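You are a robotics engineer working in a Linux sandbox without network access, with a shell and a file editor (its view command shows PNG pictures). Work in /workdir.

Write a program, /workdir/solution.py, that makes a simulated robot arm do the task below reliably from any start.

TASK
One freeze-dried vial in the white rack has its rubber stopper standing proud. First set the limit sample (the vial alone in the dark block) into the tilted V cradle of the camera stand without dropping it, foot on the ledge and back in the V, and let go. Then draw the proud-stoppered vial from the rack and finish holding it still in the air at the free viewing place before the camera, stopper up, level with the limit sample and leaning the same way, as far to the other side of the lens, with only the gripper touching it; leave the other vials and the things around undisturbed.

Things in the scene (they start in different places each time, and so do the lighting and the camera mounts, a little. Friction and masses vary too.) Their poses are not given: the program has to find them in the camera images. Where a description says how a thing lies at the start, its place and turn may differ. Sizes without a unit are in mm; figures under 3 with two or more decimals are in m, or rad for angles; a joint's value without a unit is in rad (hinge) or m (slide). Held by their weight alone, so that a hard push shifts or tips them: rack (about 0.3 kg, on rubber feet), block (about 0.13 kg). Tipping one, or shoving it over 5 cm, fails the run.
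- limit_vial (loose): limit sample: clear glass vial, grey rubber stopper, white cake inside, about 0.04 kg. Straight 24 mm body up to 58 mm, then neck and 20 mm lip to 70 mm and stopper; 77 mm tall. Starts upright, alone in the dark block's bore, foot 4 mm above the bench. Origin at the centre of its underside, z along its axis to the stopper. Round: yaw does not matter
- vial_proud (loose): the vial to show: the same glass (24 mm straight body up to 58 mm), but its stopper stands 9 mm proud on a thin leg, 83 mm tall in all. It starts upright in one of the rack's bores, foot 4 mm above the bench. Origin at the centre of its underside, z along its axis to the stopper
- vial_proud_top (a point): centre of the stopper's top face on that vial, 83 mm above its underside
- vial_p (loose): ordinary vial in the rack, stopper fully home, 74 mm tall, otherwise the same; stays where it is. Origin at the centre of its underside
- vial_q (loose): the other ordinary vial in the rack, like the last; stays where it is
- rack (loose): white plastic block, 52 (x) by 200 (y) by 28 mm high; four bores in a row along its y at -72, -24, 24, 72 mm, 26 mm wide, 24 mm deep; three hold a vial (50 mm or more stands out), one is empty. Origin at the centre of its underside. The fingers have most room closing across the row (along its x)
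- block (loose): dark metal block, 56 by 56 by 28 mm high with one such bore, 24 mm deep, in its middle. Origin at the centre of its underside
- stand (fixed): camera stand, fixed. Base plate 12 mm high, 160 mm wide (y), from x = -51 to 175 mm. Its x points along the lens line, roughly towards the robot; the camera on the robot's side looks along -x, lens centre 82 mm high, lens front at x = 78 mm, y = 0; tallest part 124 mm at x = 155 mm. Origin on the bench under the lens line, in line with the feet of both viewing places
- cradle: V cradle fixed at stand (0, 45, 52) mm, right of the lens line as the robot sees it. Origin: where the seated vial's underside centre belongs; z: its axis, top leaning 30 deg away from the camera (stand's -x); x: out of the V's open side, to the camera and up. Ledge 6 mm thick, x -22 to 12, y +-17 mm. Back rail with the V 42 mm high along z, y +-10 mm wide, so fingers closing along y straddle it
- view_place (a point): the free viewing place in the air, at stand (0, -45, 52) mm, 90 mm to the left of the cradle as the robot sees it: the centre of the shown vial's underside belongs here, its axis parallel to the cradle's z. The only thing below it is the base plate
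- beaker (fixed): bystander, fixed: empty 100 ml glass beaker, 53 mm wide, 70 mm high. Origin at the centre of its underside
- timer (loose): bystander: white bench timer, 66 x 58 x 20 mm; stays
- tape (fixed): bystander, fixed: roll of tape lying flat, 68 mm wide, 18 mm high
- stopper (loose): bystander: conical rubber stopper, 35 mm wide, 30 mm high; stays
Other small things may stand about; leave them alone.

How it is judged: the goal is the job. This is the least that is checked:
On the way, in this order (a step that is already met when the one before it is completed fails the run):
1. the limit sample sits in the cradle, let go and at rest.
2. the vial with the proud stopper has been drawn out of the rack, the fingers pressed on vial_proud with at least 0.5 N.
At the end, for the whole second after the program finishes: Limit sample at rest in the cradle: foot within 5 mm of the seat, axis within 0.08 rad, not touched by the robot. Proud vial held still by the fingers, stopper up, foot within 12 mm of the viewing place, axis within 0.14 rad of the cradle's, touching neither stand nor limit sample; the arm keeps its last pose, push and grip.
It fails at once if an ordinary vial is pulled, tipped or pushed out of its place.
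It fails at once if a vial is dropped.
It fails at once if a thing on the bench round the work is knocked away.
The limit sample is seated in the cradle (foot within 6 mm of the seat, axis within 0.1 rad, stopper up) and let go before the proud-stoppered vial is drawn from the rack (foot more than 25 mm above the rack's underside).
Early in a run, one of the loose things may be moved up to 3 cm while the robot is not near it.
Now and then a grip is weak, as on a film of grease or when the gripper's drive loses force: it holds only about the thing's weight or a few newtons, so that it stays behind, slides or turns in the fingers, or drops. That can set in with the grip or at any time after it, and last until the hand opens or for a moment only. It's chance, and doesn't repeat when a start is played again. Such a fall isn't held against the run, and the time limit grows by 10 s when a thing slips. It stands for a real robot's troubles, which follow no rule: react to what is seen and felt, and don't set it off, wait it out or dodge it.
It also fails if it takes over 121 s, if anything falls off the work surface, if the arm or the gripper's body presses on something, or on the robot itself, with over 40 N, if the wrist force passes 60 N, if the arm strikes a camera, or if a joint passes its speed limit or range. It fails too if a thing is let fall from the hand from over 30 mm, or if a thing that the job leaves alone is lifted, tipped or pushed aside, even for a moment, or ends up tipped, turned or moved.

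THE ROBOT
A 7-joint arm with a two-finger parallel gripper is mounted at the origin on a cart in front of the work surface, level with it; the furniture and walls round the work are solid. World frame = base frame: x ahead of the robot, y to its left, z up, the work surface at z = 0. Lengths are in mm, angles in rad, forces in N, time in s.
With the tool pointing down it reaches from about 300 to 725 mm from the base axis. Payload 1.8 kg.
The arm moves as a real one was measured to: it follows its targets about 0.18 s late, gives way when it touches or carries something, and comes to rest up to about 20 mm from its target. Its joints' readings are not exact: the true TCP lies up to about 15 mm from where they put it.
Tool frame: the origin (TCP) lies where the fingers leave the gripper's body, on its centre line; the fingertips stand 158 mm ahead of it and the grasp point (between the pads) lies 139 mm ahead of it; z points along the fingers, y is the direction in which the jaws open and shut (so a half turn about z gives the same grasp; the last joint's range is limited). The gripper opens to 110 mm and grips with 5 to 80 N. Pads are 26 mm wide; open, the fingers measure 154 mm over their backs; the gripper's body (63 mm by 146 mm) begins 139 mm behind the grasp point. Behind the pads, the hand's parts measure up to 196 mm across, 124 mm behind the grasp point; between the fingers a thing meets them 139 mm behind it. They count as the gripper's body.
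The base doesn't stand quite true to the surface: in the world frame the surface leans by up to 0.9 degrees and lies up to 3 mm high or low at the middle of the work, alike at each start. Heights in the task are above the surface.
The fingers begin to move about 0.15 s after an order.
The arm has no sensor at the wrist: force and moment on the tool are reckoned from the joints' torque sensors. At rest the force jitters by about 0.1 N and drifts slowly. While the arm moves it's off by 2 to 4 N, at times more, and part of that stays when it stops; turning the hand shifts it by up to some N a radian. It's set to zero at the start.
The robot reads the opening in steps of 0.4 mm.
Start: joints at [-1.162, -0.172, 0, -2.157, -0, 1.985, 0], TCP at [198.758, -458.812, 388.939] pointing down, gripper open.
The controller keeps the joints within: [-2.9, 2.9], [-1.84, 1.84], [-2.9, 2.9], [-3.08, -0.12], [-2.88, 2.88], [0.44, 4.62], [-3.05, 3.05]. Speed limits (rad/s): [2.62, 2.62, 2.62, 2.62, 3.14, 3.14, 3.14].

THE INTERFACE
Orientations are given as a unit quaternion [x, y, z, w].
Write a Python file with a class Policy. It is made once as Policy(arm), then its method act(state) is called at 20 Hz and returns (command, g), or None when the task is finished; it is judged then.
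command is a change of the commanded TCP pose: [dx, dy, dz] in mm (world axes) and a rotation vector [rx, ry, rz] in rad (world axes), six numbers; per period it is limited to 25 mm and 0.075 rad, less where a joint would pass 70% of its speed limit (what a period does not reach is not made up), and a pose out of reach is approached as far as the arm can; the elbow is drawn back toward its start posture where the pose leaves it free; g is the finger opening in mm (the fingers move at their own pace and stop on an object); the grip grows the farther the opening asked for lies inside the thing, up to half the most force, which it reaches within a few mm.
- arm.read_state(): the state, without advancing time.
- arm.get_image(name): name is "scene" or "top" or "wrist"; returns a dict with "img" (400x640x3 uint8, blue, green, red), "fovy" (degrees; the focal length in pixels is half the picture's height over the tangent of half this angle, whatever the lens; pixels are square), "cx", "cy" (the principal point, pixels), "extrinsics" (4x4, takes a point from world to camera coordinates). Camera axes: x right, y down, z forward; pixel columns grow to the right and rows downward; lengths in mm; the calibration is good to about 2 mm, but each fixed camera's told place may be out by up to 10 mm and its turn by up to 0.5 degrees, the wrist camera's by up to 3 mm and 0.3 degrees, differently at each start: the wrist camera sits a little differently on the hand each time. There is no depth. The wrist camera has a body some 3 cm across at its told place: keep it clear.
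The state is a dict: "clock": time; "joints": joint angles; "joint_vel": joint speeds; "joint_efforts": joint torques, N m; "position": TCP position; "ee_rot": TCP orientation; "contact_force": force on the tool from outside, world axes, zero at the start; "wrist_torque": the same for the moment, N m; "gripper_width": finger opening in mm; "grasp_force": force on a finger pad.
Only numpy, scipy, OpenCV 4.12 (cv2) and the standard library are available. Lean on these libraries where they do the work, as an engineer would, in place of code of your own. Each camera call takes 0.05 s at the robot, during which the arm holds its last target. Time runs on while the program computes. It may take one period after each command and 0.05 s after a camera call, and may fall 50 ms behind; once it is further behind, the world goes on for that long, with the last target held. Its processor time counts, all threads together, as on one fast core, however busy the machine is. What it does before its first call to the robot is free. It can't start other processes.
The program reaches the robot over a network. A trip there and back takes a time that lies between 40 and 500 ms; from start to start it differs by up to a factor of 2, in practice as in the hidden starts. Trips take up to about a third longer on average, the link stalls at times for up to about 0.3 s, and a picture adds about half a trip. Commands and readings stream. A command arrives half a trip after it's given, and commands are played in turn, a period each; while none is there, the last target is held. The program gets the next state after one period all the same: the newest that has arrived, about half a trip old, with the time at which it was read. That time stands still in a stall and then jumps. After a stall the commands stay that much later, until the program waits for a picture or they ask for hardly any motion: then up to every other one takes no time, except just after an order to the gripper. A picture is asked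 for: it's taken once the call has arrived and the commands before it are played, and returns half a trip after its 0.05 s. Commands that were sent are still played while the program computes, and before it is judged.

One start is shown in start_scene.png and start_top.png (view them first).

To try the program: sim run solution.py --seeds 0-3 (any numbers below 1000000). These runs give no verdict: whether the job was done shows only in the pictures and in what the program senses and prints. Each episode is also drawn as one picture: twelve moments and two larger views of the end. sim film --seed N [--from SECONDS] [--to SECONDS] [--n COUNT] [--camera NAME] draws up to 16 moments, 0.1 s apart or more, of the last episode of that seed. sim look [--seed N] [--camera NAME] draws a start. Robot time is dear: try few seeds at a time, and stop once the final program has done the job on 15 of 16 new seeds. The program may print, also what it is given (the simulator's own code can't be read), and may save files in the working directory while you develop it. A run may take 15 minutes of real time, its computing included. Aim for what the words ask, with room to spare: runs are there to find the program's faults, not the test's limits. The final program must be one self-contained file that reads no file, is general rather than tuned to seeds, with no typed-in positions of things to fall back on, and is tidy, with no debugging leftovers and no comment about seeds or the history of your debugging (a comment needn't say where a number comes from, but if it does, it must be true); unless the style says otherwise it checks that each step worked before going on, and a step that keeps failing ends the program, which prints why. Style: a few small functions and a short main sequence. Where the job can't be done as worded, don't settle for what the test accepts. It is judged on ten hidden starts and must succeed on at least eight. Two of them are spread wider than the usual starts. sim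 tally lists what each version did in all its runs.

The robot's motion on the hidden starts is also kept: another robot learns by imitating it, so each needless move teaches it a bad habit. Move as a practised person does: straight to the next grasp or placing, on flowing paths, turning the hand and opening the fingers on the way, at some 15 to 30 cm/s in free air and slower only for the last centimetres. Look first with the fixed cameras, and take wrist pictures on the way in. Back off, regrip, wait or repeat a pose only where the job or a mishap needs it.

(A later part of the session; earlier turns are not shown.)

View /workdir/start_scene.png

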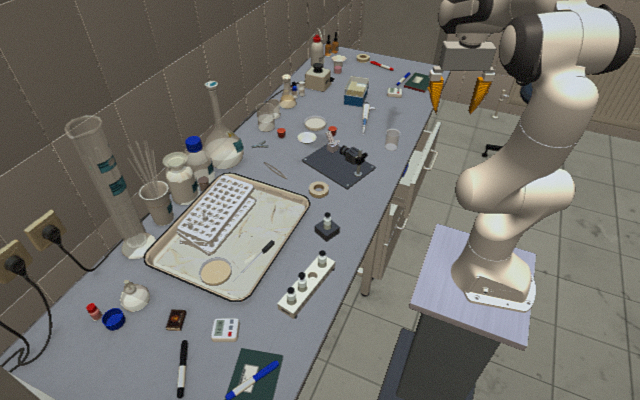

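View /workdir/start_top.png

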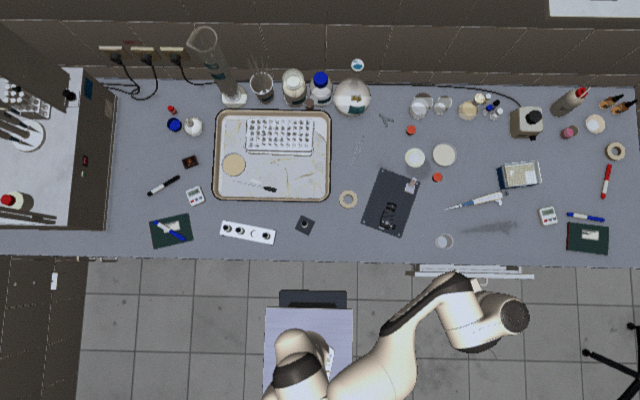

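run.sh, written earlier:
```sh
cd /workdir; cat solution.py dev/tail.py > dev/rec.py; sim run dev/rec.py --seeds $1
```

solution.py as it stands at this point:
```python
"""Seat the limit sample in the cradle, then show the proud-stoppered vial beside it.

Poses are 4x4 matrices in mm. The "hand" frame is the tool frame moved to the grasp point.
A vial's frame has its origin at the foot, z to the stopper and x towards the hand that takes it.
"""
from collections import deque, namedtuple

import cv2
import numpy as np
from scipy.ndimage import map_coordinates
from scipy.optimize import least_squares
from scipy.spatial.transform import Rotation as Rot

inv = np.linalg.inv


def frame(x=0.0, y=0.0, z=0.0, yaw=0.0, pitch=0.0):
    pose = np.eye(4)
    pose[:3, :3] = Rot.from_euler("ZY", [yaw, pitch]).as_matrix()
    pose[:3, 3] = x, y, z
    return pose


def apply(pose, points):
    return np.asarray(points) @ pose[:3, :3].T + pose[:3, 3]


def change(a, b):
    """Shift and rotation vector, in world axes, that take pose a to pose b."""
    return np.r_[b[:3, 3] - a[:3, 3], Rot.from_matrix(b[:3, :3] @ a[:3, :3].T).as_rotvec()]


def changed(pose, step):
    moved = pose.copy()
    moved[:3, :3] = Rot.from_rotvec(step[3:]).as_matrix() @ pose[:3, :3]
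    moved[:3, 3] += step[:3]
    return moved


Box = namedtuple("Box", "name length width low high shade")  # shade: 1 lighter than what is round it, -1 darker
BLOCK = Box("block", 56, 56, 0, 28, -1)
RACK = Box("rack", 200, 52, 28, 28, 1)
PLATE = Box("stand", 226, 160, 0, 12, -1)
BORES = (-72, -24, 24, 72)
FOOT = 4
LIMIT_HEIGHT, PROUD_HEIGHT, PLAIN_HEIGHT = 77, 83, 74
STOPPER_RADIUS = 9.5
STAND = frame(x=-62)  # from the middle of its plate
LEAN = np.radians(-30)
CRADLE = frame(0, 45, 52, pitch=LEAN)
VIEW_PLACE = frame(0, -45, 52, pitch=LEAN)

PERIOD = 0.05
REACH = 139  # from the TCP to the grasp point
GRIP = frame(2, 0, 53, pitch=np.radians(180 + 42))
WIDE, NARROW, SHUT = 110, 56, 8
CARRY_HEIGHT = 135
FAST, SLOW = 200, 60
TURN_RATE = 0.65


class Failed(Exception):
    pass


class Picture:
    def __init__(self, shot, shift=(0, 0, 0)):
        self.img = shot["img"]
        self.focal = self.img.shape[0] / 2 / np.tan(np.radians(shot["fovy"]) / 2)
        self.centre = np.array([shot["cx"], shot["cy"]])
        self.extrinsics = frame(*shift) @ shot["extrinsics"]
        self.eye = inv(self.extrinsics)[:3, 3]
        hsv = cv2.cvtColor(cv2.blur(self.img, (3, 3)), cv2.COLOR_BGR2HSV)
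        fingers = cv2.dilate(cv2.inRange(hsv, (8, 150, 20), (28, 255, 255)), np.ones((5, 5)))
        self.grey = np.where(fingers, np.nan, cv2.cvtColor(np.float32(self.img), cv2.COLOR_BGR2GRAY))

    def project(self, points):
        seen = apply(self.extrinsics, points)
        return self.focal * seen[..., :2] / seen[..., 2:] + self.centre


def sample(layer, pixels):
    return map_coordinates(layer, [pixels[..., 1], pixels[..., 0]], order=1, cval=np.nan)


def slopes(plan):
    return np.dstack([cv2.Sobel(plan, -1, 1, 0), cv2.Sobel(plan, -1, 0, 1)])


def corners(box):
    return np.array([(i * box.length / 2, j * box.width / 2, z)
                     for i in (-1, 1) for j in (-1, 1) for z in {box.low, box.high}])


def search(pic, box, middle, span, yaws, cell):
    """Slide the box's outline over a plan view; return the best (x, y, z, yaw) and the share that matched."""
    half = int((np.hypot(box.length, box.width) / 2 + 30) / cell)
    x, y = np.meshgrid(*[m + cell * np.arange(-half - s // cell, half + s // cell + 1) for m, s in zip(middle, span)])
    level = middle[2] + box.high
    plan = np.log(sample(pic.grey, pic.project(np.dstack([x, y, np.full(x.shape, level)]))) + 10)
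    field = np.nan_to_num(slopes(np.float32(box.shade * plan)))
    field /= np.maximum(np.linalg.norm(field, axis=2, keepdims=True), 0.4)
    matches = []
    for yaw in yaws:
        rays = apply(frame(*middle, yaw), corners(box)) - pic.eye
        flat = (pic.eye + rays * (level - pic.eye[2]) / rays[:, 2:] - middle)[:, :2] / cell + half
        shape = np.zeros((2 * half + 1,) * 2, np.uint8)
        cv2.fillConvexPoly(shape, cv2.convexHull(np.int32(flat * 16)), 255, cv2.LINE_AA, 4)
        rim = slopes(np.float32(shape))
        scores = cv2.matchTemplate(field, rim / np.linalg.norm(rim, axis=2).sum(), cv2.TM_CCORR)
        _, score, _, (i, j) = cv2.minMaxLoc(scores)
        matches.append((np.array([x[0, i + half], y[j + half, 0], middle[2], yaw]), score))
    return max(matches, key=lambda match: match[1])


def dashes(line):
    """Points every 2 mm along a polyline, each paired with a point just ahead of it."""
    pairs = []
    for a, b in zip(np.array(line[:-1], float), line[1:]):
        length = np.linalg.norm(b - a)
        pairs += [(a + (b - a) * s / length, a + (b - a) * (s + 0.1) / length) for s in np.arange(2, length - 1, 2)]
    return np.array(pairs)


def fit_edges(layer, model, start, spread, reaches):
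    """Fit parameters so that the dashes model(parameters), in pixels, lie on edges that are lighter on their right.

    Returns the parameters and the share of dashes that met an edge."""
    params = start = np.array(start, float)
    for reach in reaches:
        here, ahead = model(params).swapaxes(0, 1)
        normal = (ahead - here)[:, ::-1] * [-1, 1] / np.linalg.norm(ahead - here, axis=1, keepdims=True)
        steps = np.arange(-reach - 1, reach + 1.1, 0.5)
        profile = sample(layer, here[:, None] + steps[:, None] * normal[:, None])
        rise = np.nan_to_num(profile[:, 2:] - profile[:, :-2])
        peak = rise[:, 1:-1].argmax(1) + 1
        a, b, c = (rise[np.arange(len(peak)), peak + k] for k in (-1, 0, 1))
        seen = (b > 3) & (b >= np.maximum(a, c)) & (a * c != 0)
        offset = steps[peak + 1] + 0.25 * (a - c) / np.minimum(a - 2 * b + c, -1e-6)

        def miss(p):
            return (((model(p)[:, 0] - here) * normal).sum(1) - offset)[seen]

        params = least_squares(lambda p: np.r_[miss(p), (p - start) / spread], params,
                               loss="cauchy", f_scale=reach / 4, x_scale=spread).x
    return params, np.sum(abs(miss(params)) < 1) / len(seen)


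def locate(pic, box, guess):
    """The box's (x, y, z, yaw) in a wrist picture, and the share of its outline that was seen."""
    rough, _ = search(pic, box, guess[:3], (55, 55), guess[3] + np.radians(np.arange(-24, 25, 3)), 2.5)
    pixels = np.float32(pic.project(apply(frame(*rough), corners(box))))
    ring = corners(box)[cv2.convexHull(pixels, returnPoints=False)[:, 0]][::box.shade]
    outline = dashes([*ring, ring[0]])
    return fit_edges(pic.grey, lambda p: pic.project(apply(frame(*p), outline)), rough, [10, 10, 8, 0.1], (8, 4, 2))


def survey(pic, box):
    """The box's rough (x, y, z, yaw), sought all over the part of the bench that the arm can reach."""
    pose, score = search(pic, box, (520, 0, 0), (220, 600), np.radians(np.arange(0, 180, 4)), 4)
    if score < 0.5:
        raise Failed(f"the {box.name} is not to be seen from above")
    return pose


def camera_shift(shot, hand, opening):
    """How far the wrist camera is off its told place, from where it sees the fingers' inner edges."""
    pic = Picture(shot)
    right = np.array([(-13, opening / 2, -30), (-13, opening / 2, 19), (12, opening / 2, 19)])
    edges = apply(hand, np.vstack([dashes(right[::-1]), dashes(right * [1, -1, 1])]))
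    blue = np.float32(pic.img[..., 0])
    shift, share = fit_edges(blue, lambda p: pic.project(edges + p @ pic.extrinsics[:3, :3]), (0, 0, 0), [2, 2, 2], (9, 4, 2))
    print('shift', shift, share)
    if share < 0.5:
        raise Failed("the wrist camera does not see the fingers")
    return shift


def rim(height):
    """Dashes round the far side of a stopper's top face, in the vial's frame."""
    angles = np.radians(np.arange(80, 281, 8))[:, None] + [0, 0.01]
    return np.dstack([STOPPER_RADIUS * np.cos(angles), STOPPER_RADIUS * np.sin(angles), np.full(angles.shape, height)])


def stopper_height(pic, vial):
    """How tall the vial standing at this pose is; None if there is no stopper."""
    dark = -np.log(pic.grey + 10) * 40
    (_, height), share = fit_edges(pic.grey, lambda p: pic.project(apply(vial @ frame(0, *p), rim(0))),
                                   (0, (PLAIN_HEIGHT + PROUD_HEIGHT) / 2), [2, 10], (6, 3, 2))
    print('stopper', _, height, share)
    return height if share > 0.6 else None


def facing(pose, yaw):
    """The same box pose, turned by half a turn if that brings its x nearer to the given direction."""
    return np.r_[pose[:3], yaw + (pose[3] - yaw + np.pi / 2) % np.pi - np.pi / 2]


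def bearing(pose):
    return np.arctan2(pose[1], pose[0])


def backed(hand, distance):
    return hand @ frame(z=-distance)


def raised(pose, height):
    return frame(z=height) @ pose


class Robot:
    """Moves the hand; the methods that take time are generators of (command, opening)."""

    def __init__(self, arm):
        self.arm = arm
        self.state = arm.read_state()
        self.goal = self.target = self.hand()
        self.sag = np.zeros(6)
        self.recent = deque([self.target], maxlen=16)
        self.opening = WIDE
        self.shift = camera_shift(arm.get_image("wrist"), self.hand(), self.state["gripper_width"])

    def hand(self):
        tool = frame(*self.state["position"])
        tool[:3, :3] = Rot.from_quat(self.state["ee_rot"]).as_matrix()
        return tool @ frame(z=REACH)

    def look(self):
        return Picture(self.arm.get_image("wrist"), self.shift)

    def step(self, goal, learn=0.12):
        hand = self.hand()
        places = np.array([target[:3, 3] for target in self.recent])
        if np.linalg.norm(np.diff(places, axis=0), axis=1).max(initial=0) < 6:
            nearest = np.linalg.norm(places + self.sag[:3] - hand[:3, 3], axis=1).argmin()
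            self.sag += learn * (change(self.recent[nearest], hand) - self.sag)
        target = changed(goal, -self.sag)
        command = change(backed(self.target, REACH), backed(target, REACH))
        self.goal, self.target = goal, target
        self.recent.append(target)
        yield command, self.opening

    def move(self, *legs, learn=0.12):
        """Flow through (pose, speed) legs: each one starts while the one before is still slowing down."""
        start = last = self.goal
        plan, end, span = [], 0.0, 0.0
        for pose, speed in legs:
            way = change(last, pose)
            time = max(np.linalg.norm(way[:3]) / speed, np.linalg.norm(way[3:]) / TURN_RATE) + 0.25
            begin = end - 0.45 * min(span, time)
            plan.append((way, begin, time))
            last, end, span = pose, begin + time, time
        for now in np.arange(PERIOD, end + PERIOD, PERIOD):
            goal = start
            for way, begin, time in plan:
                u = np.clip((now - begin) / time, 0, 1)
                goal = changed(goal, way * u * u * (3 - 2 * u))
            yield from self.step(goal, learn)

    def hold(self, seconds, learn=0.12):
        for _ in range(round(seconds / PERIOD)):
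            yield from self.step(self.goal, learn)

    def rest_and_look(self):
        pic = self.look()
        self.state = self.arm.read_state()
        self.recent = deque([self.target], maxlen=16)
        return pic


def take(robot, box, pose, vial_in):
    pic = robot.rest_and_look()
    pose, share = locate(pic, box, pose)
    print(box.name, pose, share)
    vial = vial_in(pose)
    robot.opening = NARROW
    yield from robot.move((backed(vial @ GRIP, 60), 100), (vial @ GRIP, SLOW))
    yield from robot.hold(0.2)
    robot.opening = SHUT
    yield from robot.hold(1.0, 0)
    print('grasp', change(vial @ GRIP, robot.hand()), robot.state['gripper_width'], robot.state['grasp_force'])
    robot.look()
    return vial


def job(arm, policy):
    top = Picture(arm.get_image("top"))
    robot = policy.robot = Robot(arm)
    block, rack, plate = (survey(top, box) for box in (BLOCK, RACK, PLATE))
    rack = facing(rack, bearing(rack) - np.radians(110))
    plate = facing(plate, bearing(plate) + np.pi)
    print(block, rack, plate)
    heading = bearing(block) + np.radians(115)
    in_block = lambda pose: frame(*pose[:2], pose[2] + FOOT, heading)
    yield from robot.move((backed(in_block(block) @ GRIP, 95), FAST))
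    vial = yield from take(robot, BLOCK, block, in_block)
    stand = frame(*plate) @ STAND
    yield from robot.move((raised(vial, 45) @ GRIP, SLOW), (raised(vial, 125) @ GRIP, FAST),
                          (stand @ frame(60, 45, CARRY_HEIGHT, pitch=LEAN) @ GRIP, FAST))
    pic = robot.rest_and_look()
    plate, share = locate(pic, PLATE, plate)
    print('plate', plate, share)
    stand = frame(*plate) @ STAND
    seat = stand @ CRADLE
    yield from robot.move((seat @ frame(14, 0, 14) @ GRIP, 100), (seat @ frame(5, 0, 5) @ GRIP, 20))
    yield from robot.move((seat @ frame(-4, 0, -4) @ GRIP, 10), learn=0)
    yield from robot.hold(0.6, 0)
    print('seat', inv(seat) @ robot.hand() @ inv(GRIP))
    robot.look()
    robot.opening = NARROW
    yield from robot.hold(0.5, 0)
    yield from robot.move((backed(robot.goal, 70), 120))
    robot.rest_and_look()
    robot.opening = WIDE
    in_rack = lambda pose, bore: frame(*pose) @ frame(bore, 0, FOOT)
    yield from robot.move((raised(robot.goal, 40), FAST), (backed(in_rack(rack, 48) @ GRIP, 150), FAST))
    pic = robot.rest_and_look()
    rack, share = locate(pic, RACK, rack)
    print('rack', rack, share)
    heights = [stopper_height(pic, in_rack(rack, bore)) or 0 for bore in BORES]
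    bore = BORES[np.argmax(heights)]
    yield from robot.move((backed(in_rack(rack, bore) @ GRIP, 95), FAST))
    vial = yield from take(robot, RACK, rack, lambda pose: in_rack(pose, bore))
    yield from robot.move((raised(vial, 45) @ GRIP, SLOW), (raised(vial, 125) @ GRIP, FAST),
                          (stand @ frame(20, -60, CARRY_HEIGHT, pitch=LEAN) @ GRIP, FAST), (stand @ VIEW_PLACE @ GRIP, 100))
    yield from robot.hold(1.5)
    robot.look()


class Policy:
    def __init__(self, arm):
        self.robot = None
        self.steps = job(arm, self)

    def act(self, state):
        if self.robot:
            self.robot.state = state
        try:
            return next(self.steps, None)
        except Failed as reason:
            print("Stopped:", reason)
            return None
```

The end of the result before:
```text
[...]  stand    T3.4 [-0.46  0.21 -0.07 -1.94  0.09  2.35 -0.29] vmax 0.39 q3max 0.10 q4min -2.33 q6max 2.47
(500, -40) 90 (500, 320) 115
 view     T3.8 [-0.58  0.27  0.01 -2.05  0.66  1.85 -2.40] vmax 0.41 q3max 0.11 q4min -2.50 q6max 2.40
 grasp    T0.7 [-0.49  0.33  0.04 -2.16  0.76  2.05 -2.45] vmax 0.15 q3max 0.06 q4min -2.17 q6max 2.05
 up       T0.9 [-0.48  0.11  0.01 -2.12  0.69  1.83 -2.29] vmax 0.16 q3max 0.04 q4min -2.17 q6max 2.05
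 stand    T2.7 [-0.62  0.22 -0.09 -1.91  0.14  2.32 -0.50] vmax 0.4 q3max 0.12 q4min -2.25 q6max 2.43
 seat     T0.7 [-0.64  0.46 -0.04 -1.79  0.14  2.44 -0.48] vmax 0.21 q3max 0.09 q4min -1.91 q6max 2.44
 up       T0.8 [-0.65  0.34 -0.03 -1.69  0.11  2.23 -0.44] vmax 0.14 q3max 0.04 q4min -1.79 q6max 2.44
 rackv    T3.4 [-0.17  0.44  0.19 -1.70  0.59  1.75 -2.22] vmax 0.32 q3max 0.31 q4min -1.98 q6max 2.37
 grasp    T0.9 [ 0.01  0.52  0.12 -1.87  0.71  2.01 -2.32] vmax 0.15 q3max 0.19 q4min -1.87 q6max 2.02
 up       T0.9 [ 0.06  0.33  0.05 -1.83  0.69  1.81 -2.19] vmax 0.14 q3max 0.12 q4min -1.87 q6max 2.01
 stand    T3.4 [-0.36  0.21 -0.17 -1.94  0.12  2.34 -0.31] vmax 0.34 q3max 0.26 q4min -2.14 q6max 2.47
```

```bash
cd /workdir; cat > dev/g.py <<'E'
import sys; sys.path.insert(0,'.')
from solution import *
import solution as S
import pickle
np.set_printoptions(precision=2,suppress=True,linewidth=200)
def H(st):
    T=frame(*st['position']);T[:3,:3]=Rot.from_quat(st['ee_rot']).as_matrix();return T@frame(z=139)
def arc(r,z,a,b):
    an=np.radians(np.linspace(a,b,21))[:,None]+[0,.01*np.sign(b-a)]
    return np.dstack([r*np.cos(an),r*np.sin(an),np.full(an.shape,z)])
out=[]
def draw(pic,P):
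    im=cv2.resize(np.clip(pic.img[110:320,240:400]*1.3,0,255).astype('u1'),None,fx=4,fy=4,interpolation=cv2.INTER_CUBIC)
    for u in P: cv2.circle(im,tuple(np.round((u-[240,110])*4+1.5).astype(int)),1,(0,255,0))
    out.append(im)
for tag,plate in(('014934',[488,-312,-5,2.76]),('979751',[507,-375,-5,2.88])):
    log,pics=pickle.load(open(f'data/r{tag}.pkl','rb'));w=[p for p in pics if p['name']=='wrist']
    sh=camera_shift(w[0],H(w[0]['st']),110.376);HE=inv(w[0]['extrinsics']@H(w[0]['st']))
    for i in(3,4,5,9):
        pic=Picture(w[i],sh);p,s=locate(pic,PLATE,np.array(plate));seat=frame(*p)@STAND@CRADLE;print(i,'plate',p,s)
        led=dashes([(-22,17,0),(12,17,0),(12,-17,0),(-22,-17,0)][::-1]);led=np.vstack([dashes([(-20,-17,0),(12,-17,0)]),dashes([(12,17,0),(-20,17,0)]),dashes([(12,-17,-6),(12,17,-6)]),dashes([(-22,17,0),(-22,-17,0)])])[:,::-1]
        P=[pic.project(apply(seat,led))[:,0]]
        if i==3: print('ledge',fit_edges(pic.grey,lambda p:pic.project(apply(seat@frame(*p),led)),(0,0,0),[3,3,.5],(4,2)))
        hand=inv(w[i]['extrinsics'])@inv(HE)
        v=hand@inv(GRIP) if i!=5 else seat
        h=83 if i==9 else 77
        m=np.vstack([arc(9.3,h,60,300),arc(11.5,1,70,-70)])
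        f=lambda p:pic.project(apply(v@frame(*p[:3],pitch=p[3]),m))
        p,s=fit_edges(pic.grey,f,(0,0,0,0),[3,3,5,.1],(10,4,2));print('vial',p,s)
        P.append(f(p)[:,0]);draw(pic,np.vstack(P))
cv2.imwrite('pics/w.png',np.vstack([np.hstack([out[i] for i in r]) for r in((0,2,3),(4,6,7))]))
E
python3 dev/g.py
```

View /workdir/pics/w.png

```text
shift [ 1.08  1.78 -0.77] 1.0
3 plate [ 487.95 -312.75   -4.96    2.76] 0.5026178010471204
ledge (array([-1.23, -0.24,  0.04]), np.float64(0.7419354838709677))
vial [-0.57 -0.85  0.36  0.02] 0.40476190476190477
4 plate [ 487.54 -312.24   -6.47    2.76] 0.32142857142857145
vial [ 2.54 -0.99  0.46 -0.03] 0.5
5 plate [ 487.44 -313.15   -6.33    2.76] 0.461734693877551
vial [ 5.6  -1.43  7.58 -0.04] 0.6666666666666666
9 plate [ 489.54 -311.79   -4.32    2.76] 0.2780612244897959
vial [-3.62 -0.01  0.83  0.01] 0.7857142857142857
shift [-1.73  1.28 -0.32] 1.0
3 plate [ 507.66 -375.74   -5.65    2.88] 0.5157068062827225
ledge (array([-1.58, -0.24, -0.  ]), np.float64(0.7258064516129032))
vial [ 0.14 -0.22  0.68  0.01] 0.5714285714285714
4 plate [ 507.14 -375.33   -7.1     2.88] 0.32908163265306123
vial [ 1.25 -0.26  1.98 -0.  ] 0.5952380952380952
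5 plate [ 506.89 -376.19   -7.44    2.87] 0.4719387755102041
vial [ 5.75 -5.53  9.43  0.01] 0.7380952380952381
9 plate [ 509.2  -374.64   -4.5     2.88] 0.30357142857142855
vial [-5.54 -0.85  5.42  0.03] 0.5714285714285714
```

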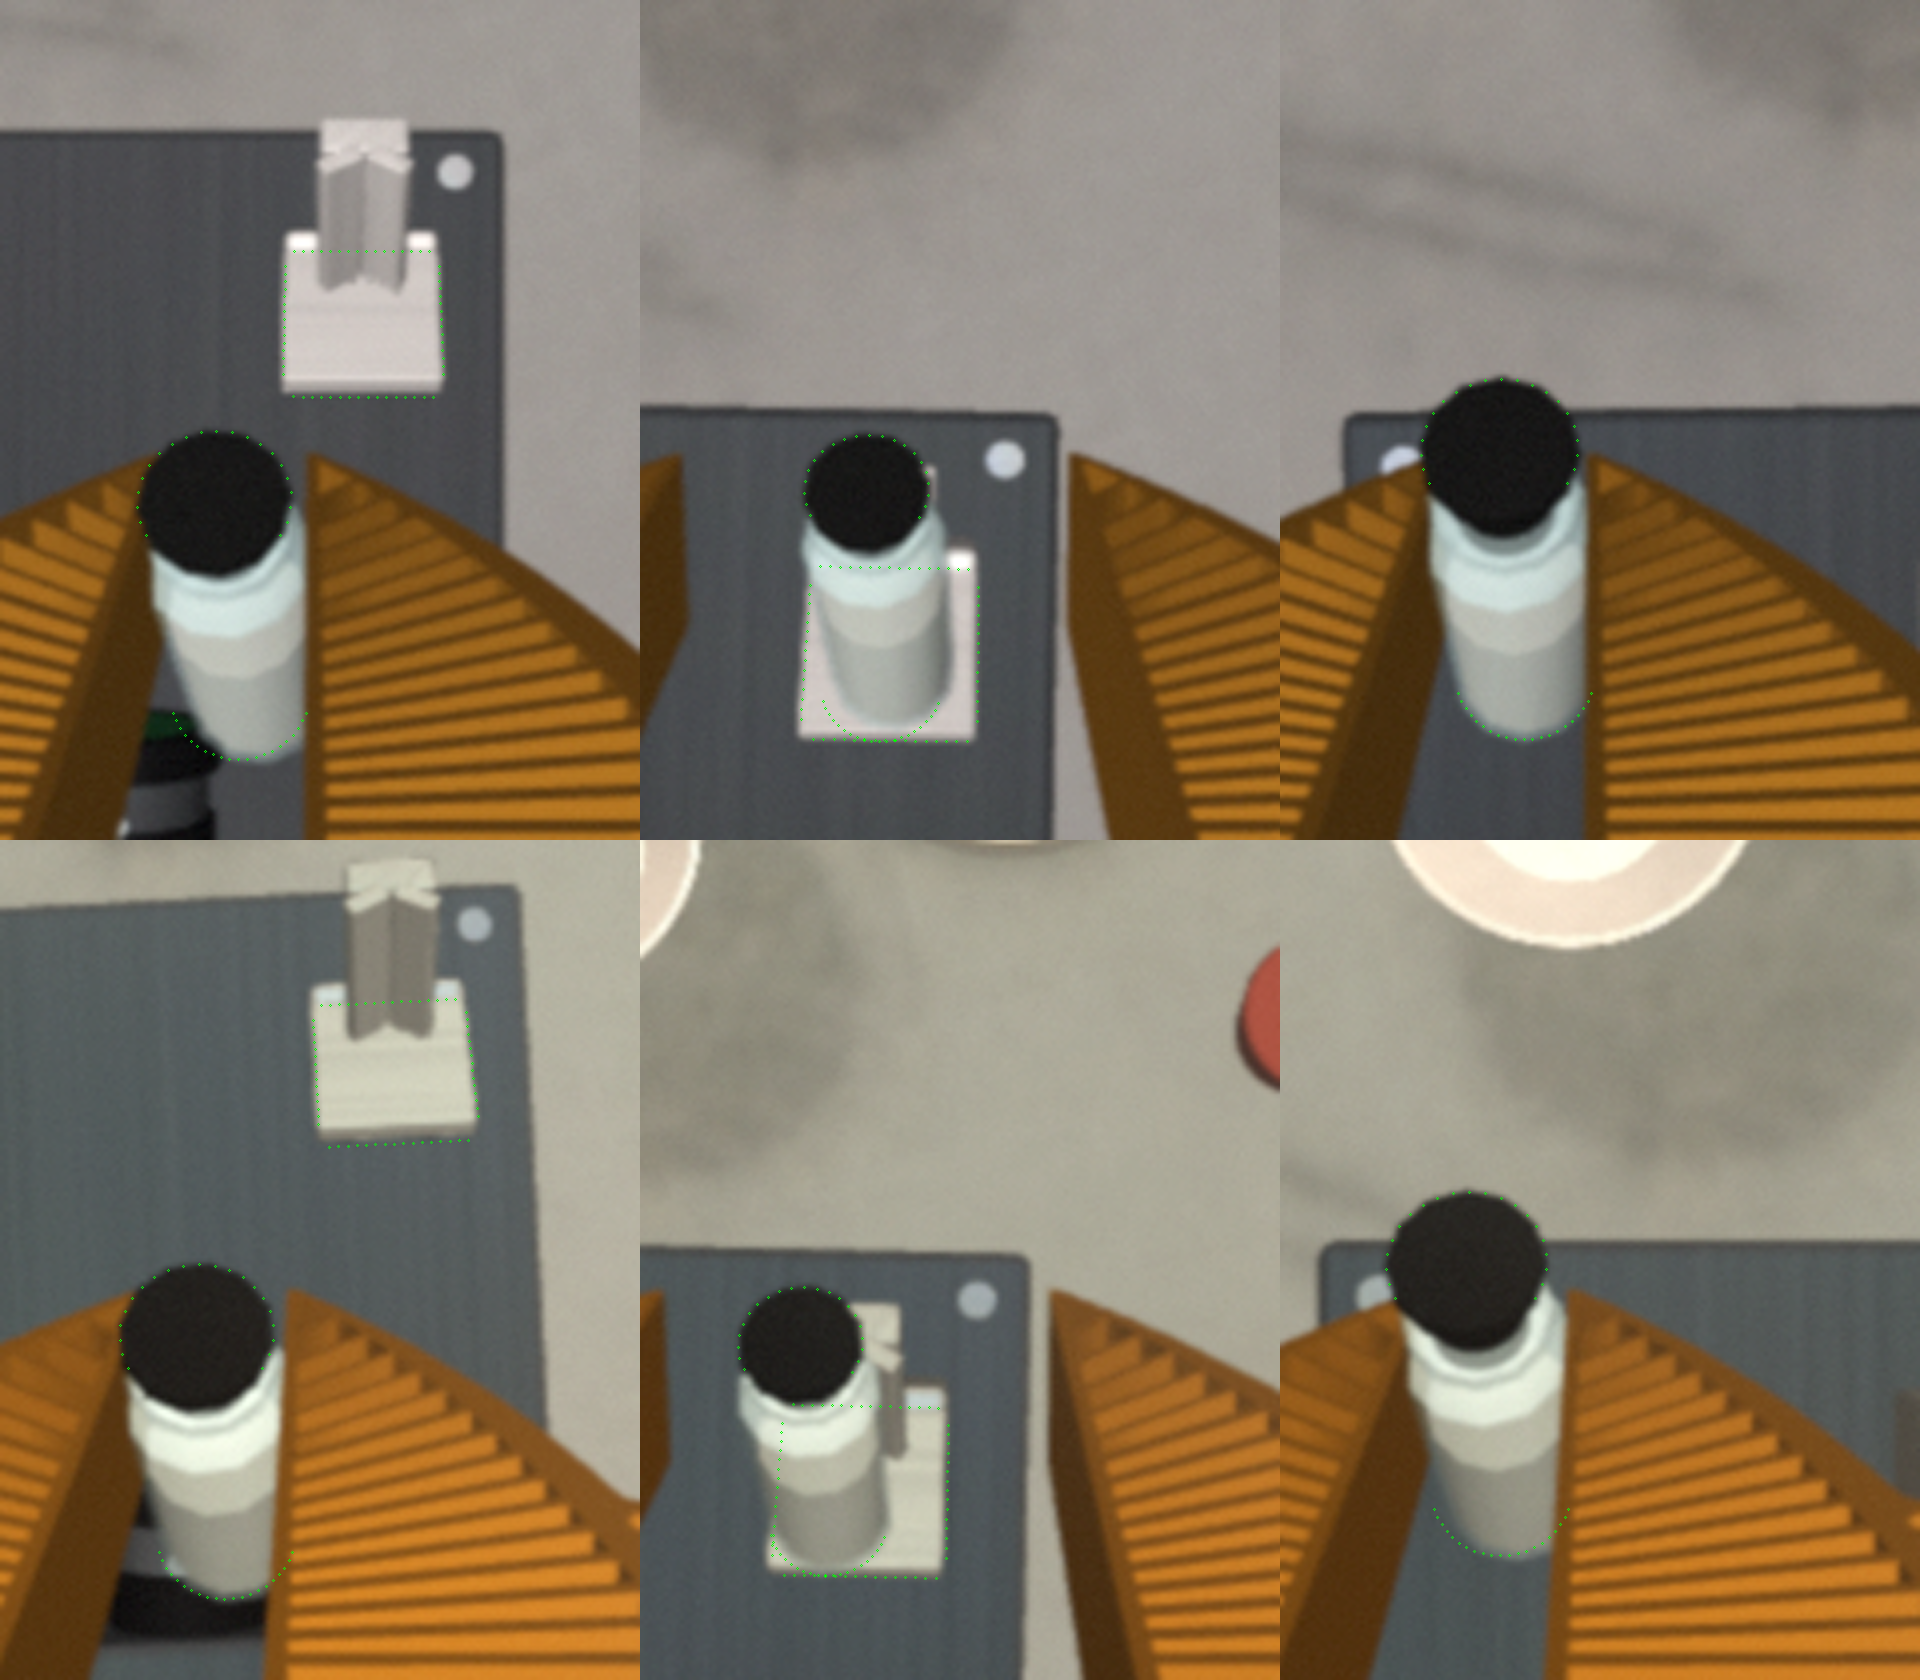

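```bash
cd /workdir; python3 - <<'E'
s=open('solution.py').read()
s=s.replace("from scipy.ndimage import map_coordinates","from scipy.ndimage import convolve1d, map_coordinates")
s=s.replace("STOPPER_RADIUS = 9.5","STOPPER_RADIUS, CAKE_RADIUS = 9.55, 11")
s=s.replace('''def frame(x=0.0, y=0.0, z=0.0, yaw=0.0, pitch=0.0):
    pose = np.eye(4)
    pose[:3, :3] = Rot.from_euler("ZY", [yaw, pitch]).as_matrix()''','''def frame(x=0.0, y=0.0, z=0.0, yaw=0.0, pitch=0.0, roll=0.0):
    pose = np.eye(4)
    pose[:3, :3] = Rot.from_euler("ZYX", [yaw, pitch, roll]).as_matrix()''')
s=s.replace("GRIP = frame(2, 0, 53, pitch=np.radians(180 + 42))","LIMIT_GRIP = frame(7, 0, 54, pitch=np.radians(220))\nPROUD_GRIP = frame(2, 0, 53, pitch=np.radians(220))")
s=s.replace("FAST, SLOW = 200, 60\nTURN_RATE = 0.65","FAST, NEAR, SLOW = 260, 130, 45\nTURN_RATE = 0.9")
a=s.index('def rim(');b=s.index('def facing')
s=s[:a]+'''def arc(radius, height, start, stop):
    """Dashes along a circle about the vial's axis, between two angles in degrees."""
    angles = np.radians(np.linspace(start, stop, 24)[:, None] + [0, np.sign(stop - start)])
    return np.dstack([radius * np.cos(angles), radius * np.sin(angles), np.full(angles.shape, height)])


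def stopper_height(pic, vial):
    """How tall the vial standing at this pose is; 0 if no stopper shows there."""
    rim = arc(STOPPER_RADIUS, 0, 80, 280)
    (_, height), share = fit_edges(pic.grey, lambda p: pic.project(apply(vial @ frame(0, *p), rim)),
                                   (0, (PLAIN_HEIGHT + PROUD_HEIGHT) / 2), [2, 10], (6, 3, 2))
    print('stopper %.1f %.1f %.2f' % (_, height, share))
    return height if share > 0.6 else 0


def seat_error(pic, seat):
    rim = arc(STOPPER_RADIUS, LIMIT_HEIGHT, 60, 300)
    off, share = fit_edges(pic.grey, lambda p: pic.project(apply(seat @ frame(*p), rim)), (0, 0), [5, 5], (12, 4, 2))
    print('seat error', off, share)
    return off


def held_vial(pic, vial, height):
    shape = np.vstack([arc(STOPPER_RADIUS, height, 60, 300), arc(CAKE_RADIUS, 1, 60, -60)])
    pose = lambda p: vial @ frame(z=45) @ frame(*p[:3], 0, *p[3:]) @ frame(z=-45)
    p, share = fit_edges(pic.grey, lambda p: pic.project(apply(pose(p), shape)), np.zeros(5), [4, 1, 4, 0.1, 0.015], (12, 4, 2))
    print('held', p * [1, 1, 1, 100, 100], share)
    return pose(p)


'''+s[b:]
a=s.index('class Robot');b=s.index('class Policy')
s=s[:a]+'''def to_polar(hand):
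    x, y, z = hand[:3, 3]
    return np.r_[np.hypot(x, y), np.arctan2(y, x), z, Rot.from_matrix(hand[:3, :3] * [1, -1, -1]).as_euler("ZYX")]


def from_polar(radius, angle, z, *turn):
    return frame(radius * np.cos(angle), radius * np.sin(angle), z, *turn) * [1, -1, -1, 1]


class Robot:
    """Moves the hand; the methods that take time are generators of (command, opening)."""

    def __init__(self, arm):
        self.arm = arm
        self.state = arm.read_state()
        self.goal = self.target = self.hand()
        self.sag = np.zeros(6)
        self.lag = 10.0
        self.sent = deque([self.target] * 30, maxlen=30)
        self.opening = WIDE
        shot = arm.get_image("wrist")
        self.mount = shot["extrinsics"] @ self.hand()
        self.shift = camera_shift(shot, self.hand(), self.state["gripper_width"])
        self.clock = self.state["clock"]

    def hand(self):
        tool = frame(*self.state["position"])
        tool[:3, :3] = Rot.from_quat(self.state["ee_rot"]).as_matrix()
        return tool @ frame(z=REACH)

    def look(self):
        shot = self.arm.get_image("wrist")
        self.sent.extend([self.target] * 30)
        return Picture(shot, self.shift), inv(shot["extrinsics"]) @ self.mount

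    def learn(self, gain):
        if self.state["clock"] == self.clock:
            return
        self.clock = self.state["clock"]
        hand, lag = self.hand(), round(self.lag)
        early, late = self.sent[-lag - 3], self.sent[-lag + 3]
        way = change(early, late)
        speed, turning = np.linalg.norm(way.reshape(2, 3), axis=1) / (6 * PERIOD)
        if speed > 150:
            misses = [np.linalg.norm(target[:3, 3] + self.sag[:3] - hand[:3, 3]) for target in self.sent]
            self.lag += 0.15 * (np.clip(30 - np.argmin(misses), 4, 24) - self.lag)
        news = change(self.sent[-lag], hand) - self.sag
        along = way[:3] / (np.linalg.norm(way[:3]) + 1e-6)
        news[:3] -= along * (along @ news[:3]) * speed ** 2 / (speed ** 2 + 40 ** 2)
        self.sag += gain * news / (1 + (speed / 120) ** 4 + (turning / 0.15) ** 2)

    def step(self, goal, gain):
        self.learn(gain)
        target = changed(goal, -self.sag)
        command = change(backed(self.target, REACH), backed(target, REACH))
        self.goal, self.target = goal, target
        self.sent.append(target)
        return command, self.opening

    def path(self, *legs):
        """Poses, a period apart, through (pose, speed) legs, swinging about the base, with rounded corners."""
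        poses, times = [self.goal], [0]
        for pose, speed in legs:
            distance, turn = np.linalg.norm(change(poses[-1], pose).reshape(2, 3), axis=1)
            poses.append(pose)
            times.append(times[-1] + max(distance / speed, turn / TURN_RATE, 1e-3))
        ticks = np.arange(-4 * PERIOD, times[-1] + 5 * PERIOD, PERIOD)
        track = np.array([np.interp(ticks, times, values) for values in zip(*map(to_polar, poses))])
        return [from_polar(*point) for point in convolve1d(track, np.hanning(11) / 5, mode="nearest").T]

    def move(self, *legs, gain=lambda goal: 0.2):
        for goal in self.path(*legs):
            yield self.step(goal, gain(goal))

    def hold(self, seconds, gain=0.2):
        for _ in range(round(seconds / PERIOD)):
            yield self.step(self.goal, gain)


def take(robot, box, pose, vial_in, grip):
    pic, _ = robot.look()
    pose, share = locate(pic, box, pose)
    print(box.name, pose, share)
    vial = vial_in(pose)
    robot.opening = NARROW
    yield from robot.move((backed(vial @ grip, 65), NEAR), (backed(vial @ grip, 30), NEAR), (vial @ grip, SLOW))
    robot.opening = SHUT
    for _ in range(30):
        yield robot.step(robot.goal, 0)
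        if robot.state["grasp_force"] > 20:
            break
    print('grasp', (inv(vial) @ robot.hand() - grip)[:3, 3], robot.state['gripper_width'], robot.state['grasp_force'], robot.lag)
    return vial


def job(arm, policy):
    top = Picture(arm.get_image("top"))
    robot = policy.robot = Robot(arm)
    block, rack, plate = (survey(top, box) for box in (BLOCK, RACK, PLATE))
    rack = facing(rack, -np.pi / 2)
    plate = facing(plate, bearing(plate) + np.pi)
    print(block, rack, plate)
    heading = bearing(block) - np.radians(105)
    in_block = lambda pose: frame(*pose[:2], pose[2] + FOOT, heading)
    grip = LIMIT_GRIP
    view = backed(in_block(block) @ grip, 95)
    yield from robot.move((frame(z=50, yaw=-0.25) @ view, FAST), (view, FAST))
    vial = yield from take(robot, BLOCK, block, in_block, grip)
    stand = frame(*plate) @ STAND
    yield from robot.move((raised(vial, 25) @ grip, 70), (raised(vial, 105) @ grip, FAST),
                          (stand @ CRADLE @ frame(77, 0, 48) @ grip, FAST))
    pic, hand = robot.look()
    plate, share = locate(pic, PLATE, plate)
    print('plate', plate, share)
    grip = inv(held_vial(pic, hand @ inv(grip), LIMIT_HEIGHT)) @ hand
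    stand = frame(*plate) @ STAND
    seat = stand @ CRADLE
    yield from robot.move((seat @ frame(30, 0, 19) @ grip, NEAR), (seat @ frame(-6, 0, 1) @ grip, 25), (seat @ frame(-7, 0, -8) @ grip, 25),
                          gain=lambda goal: 0.2 * ((inv(seat) @ goal @ inv(grip))[2, 3] > 0))
    yield from robot.hold(0.3, 0)
    robot.opening = NARROW
    yield from robot.hold(0.3, 0)
    print('seat', (inv(seat) @ robot.hand() @ inv(grip) @ frame(z=20))[:3, 3] - [0, 0, 20], change(robot.goal, robot.hand())[3:] * 100)
    yield from robot.move((backed(seat @ grip, 75), NEAR), gain=lambda goal: 0)
    pic, _ = robot.look()
    plate, share = locate(pic, PLATE, plate)
    seat_error(pic, frame(*plate) @ STAND @ CRADLE)
    robot.opening = WIDE
    grip = PROUD_GRIP
    in_rack = lambda pose, bore: frame(*pose) @ frame(bore, 0, FOOT)
    yield from robot.move((backed(in_rack(rack, 48) @ grip, 150), FAST))
    pic, _ = robot.look()
    rack, share = locate(pic, RACK, rack)
    print('rack', rack, share)
    heights = [stopper_height(pic, in_rack(rack, bore)) or 0 for bore in BORES]
    bore = BORES[np.argmax(heights)]
    yield from robot.move((backed(in_rack(rack, bore) @ grip, 95), FAST))
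    vial = yield from take(robot, RACK, rack, lambda pose: in_rack(pose, bore), grip)
    yield from robot.move((raised(vial, 25) @ grip, 70), (raised(vial, 120) @ grip, FAST),
                          (stand @ frame(10, -75, CARRY_HEIGHT, pitch=LEAN) @ grip, FAST), (raised(stand @ VIEW_PLACE, 20) @ grip, NEAR), (stand @ VIEW_PLACE @ grip, SLOW))
    yield from robot.hold(0.5)
    pic, hand = robot.look()
    plate, share = locate(pic, PLATE, plate)
    off = inv(frame(*plate) @ STAND @ VIEW_PLACE) @ held_vial(pic, hand @ inv(grip), PROUD_HEIGHT)
    print('final', off[:3, 3], np.arccos(off[2, 2]))


'''+s[b:]
open('solution.py','w').write(s)
s=open('dev/tail.py').read()
s=s.replace("            tag =","            s.arm.get_image('top')\n            tag =")
open('dev/tail.py','w').write(s)
E
bash dev/run.sh 1-4
```

```text
seed 1: ran (31.88 s, 0.97 s of it while the program computed)
  peaks (forces smoothed over 0.04 s; joint_speed as a share of its limit): {'wrist_N': 11.3, 'joint_speed': 0.4}
  printed:
    shift [-1.73  1.28 -0.33] 1.0
    [428.   -16.     0.     1.33] [452.   256.     0.    -1.33] [ 500.   -344.      0.      2.86]
    block [431.22 -40.58  -4.78   1.3 ] 0.9253731343283582
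    grasp [0.29 3.93 0.16] 21.168000000000003 39.74991477418371 11.008725484374999
    plate [ 507.73 -376.22   -6.31    2.87] 0.5261780104712042
    held [-1.66 -0.23  3.14  0.96 -5.18] 0.6666666666666666
    seat [ 1.81 -0.14  4.43] [0.05 0.15 0.05]
    seat error [-6.03 -0.36] 0.3333333333333333
    rack [460.39 229.17  -2.77  -1.31] 0.9879032258064516
    stopper 0.2 82.5 1.00
    stopper 0.1 74.0 1.00
    stopper 0.3 85.3 0.29
    stopper 0.2 74.3 1.00
    rack [462.43 230.47   1.24  -1.31] 0.7016129032258065
    grasp [ 3.24 -1.8   1.73] 21.168000000000003 39.530421975650825 12.796438430931325
    held [-6.48 -0.34 -6.23 -1.6  -2.56] 0.625
    final [-7.   -2.99 -5.48] 0.03347234911656547
    TAG 979751
seed 2: ran (34.02 s, 1.29 s of it while the program computed)
  peaks (forces smoothed over 0.04 s; joint_speed as a share of its limit): {'wrist_N': 11.86, 'joint_speed': 0.43}
  printed:
    shift [0.81 1.8  0.92] 0.9705882352941176
    [468.   -28.     0.     3.07] [440.   180.     0.    -1.75] [ 488.   -352.      0.      2.51]
    block [459.29 -41.    -5.07   3.04] 0.9402985074626866
    grasp [-0.82  1.03  0.55] 20.790000000000003 39.99494670431886 13.187537899843749
    plate [ 477.51 -369.41   -6.34    2.53] 0.468586387434555
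    held [-0.59 -0.04  1.19 -1.02 -0.97] 0.8125
    seat [3.56 0.96 5.27] [-0.23  0.51 -0.12]
    seat error [-5.2  -1.09] 0.2916666666666667
    rack [432.37 163.64  -0.43  -1.73] 0.967741935483871
    stopper 0.2 72.2 1.00
    stopper 0.3 81.7 0.83
    stopper -0.3 82.2 0.25
    stopper 0.3 73.1 1.00
    rack [433.73 165.59   0.34  -1.73] 0.967741935483871
    grasp [ 4.23 -1.63  2.36] 20.790000000000003 39.75703952470212 15.950116132246348
    held [-5.48  0.12 -0.48  0.09  3.28] 0.7291666666666666
    final [-6.24  1.27 -1.38] 0.02476224823418992
    TAG 035884
seed 3: ran (33.35 s, 1.47 s of it while the program computed)
  peaks (forces smoothed over 0.04 s; joint_speed as a share of its limit): {'wrist_N': 10.47, 'joint_speed': 0.48}
  printed:
    shift [ 0.25  0.13 -1.35] 1.0
    [ 452.   -108.      0.      2.51] [440.    76.     0.    -1.54] [ 512.   -356.      0.      2.51]
    block [ 446.11 -109.08   -6.43    2.51] 0.917910447761194
    grasp [-1.23  0.7  -1.38] 20.790000000000003 39.99209229314147 12.346545203125
    plate [ 509.61 -362.4    -6.27    2.5 ] 0.4973821989528796
    held [-1.09 -0.01  1.22 -1.91 -0.42] 0.6875
    seat [ 1.66 -0.76  3.83] [ 0.18  0.18 -0.54]
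    seat error [-3.67 -1.63] 0.375
    rack [438.24  74.64  -4.17  -1.55] 0.9838709677419355
    stopper 0.5 72.8 1.00
    stopper 0.6 73.3 0.79
    stopper 0.6 80.9 0.33
    stopper 0.7 83.1 1.00
    rack [438.4   75.42  -4.33  -1.55] 0.9516129032258065
    grasp [ 0.68 -0.58  1.15] 19.656 40.07262058650667 14.477429284659465
    held [-1.46  0.16  4.34  0.11  2.83] 0.6458333333333334
    final [-2.26  4.73  4.07] 0.032234596356403716
    TAG 011707
seed 4: ran (32.16 s, 1.25 s of it while the program computed)
  peaks (forces smoothed over 0.04 s; joint_speed as a share of its limit): {'wrist_N': 11.67, 'joint_speed': 0.48}
  printed:
    shift [ 0.44 -1.15  1.68] 1.0
    [ 448.   -104.      0.      0.42] [412.   128.     0.    -1.68] [ 500.   -296.      0.      2.65]
    block [ 454.04 -120.93   -6.23    0.42] 0.9253731343283582
    grasp [0.11 3.74 0.2 ] 21.546000000000003 25.102727603505173 12.3992831875
    plate [ 511.98 -319.04   -5.73    2.63] 0.4895287958115183
    held [-2.2  -0.18  1.08 -1.73 -3.81] 0.8958333333333334
    seat [ 1.47 -0.2   3.47] [-0.24  0.48  0.06]
    seat error [-3.13 -1.24] 0.4166666666666667
    rack [415.84 111.21  -2.72  -1.64] 0.9798387096774194
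    stopper 0.3 81.8 1.00
    stopper 0.2 73.7 0.83
    stopper -0.5 82.9 0.33
    stopper 0.2 73.8 1.00
    rack [422.03 160.83   1.1   -1.64] 0.6693548387096774
    grasp [ 0.81 -1.18 -0.72] 11.340000000000002 23.597856613979037 11.94163422030142
    held [-4.1   0.3   0.17 -1.61 -0.18] 0.14583333333333334
    final [-4.74  0.92 -1.13] 0.013998200574959256
    TAG 002090
seed 1 drawn, picture: /workdir/pics/film_9_1.png
seed 2 drawn, picture: /workdir/pics/film_9_2.png
seed 3 drawn, picture: /workdir/pics/film_9_3.png
seed 4 drawn, picture: /workdir/pics/film_9_4.png
4 run
```

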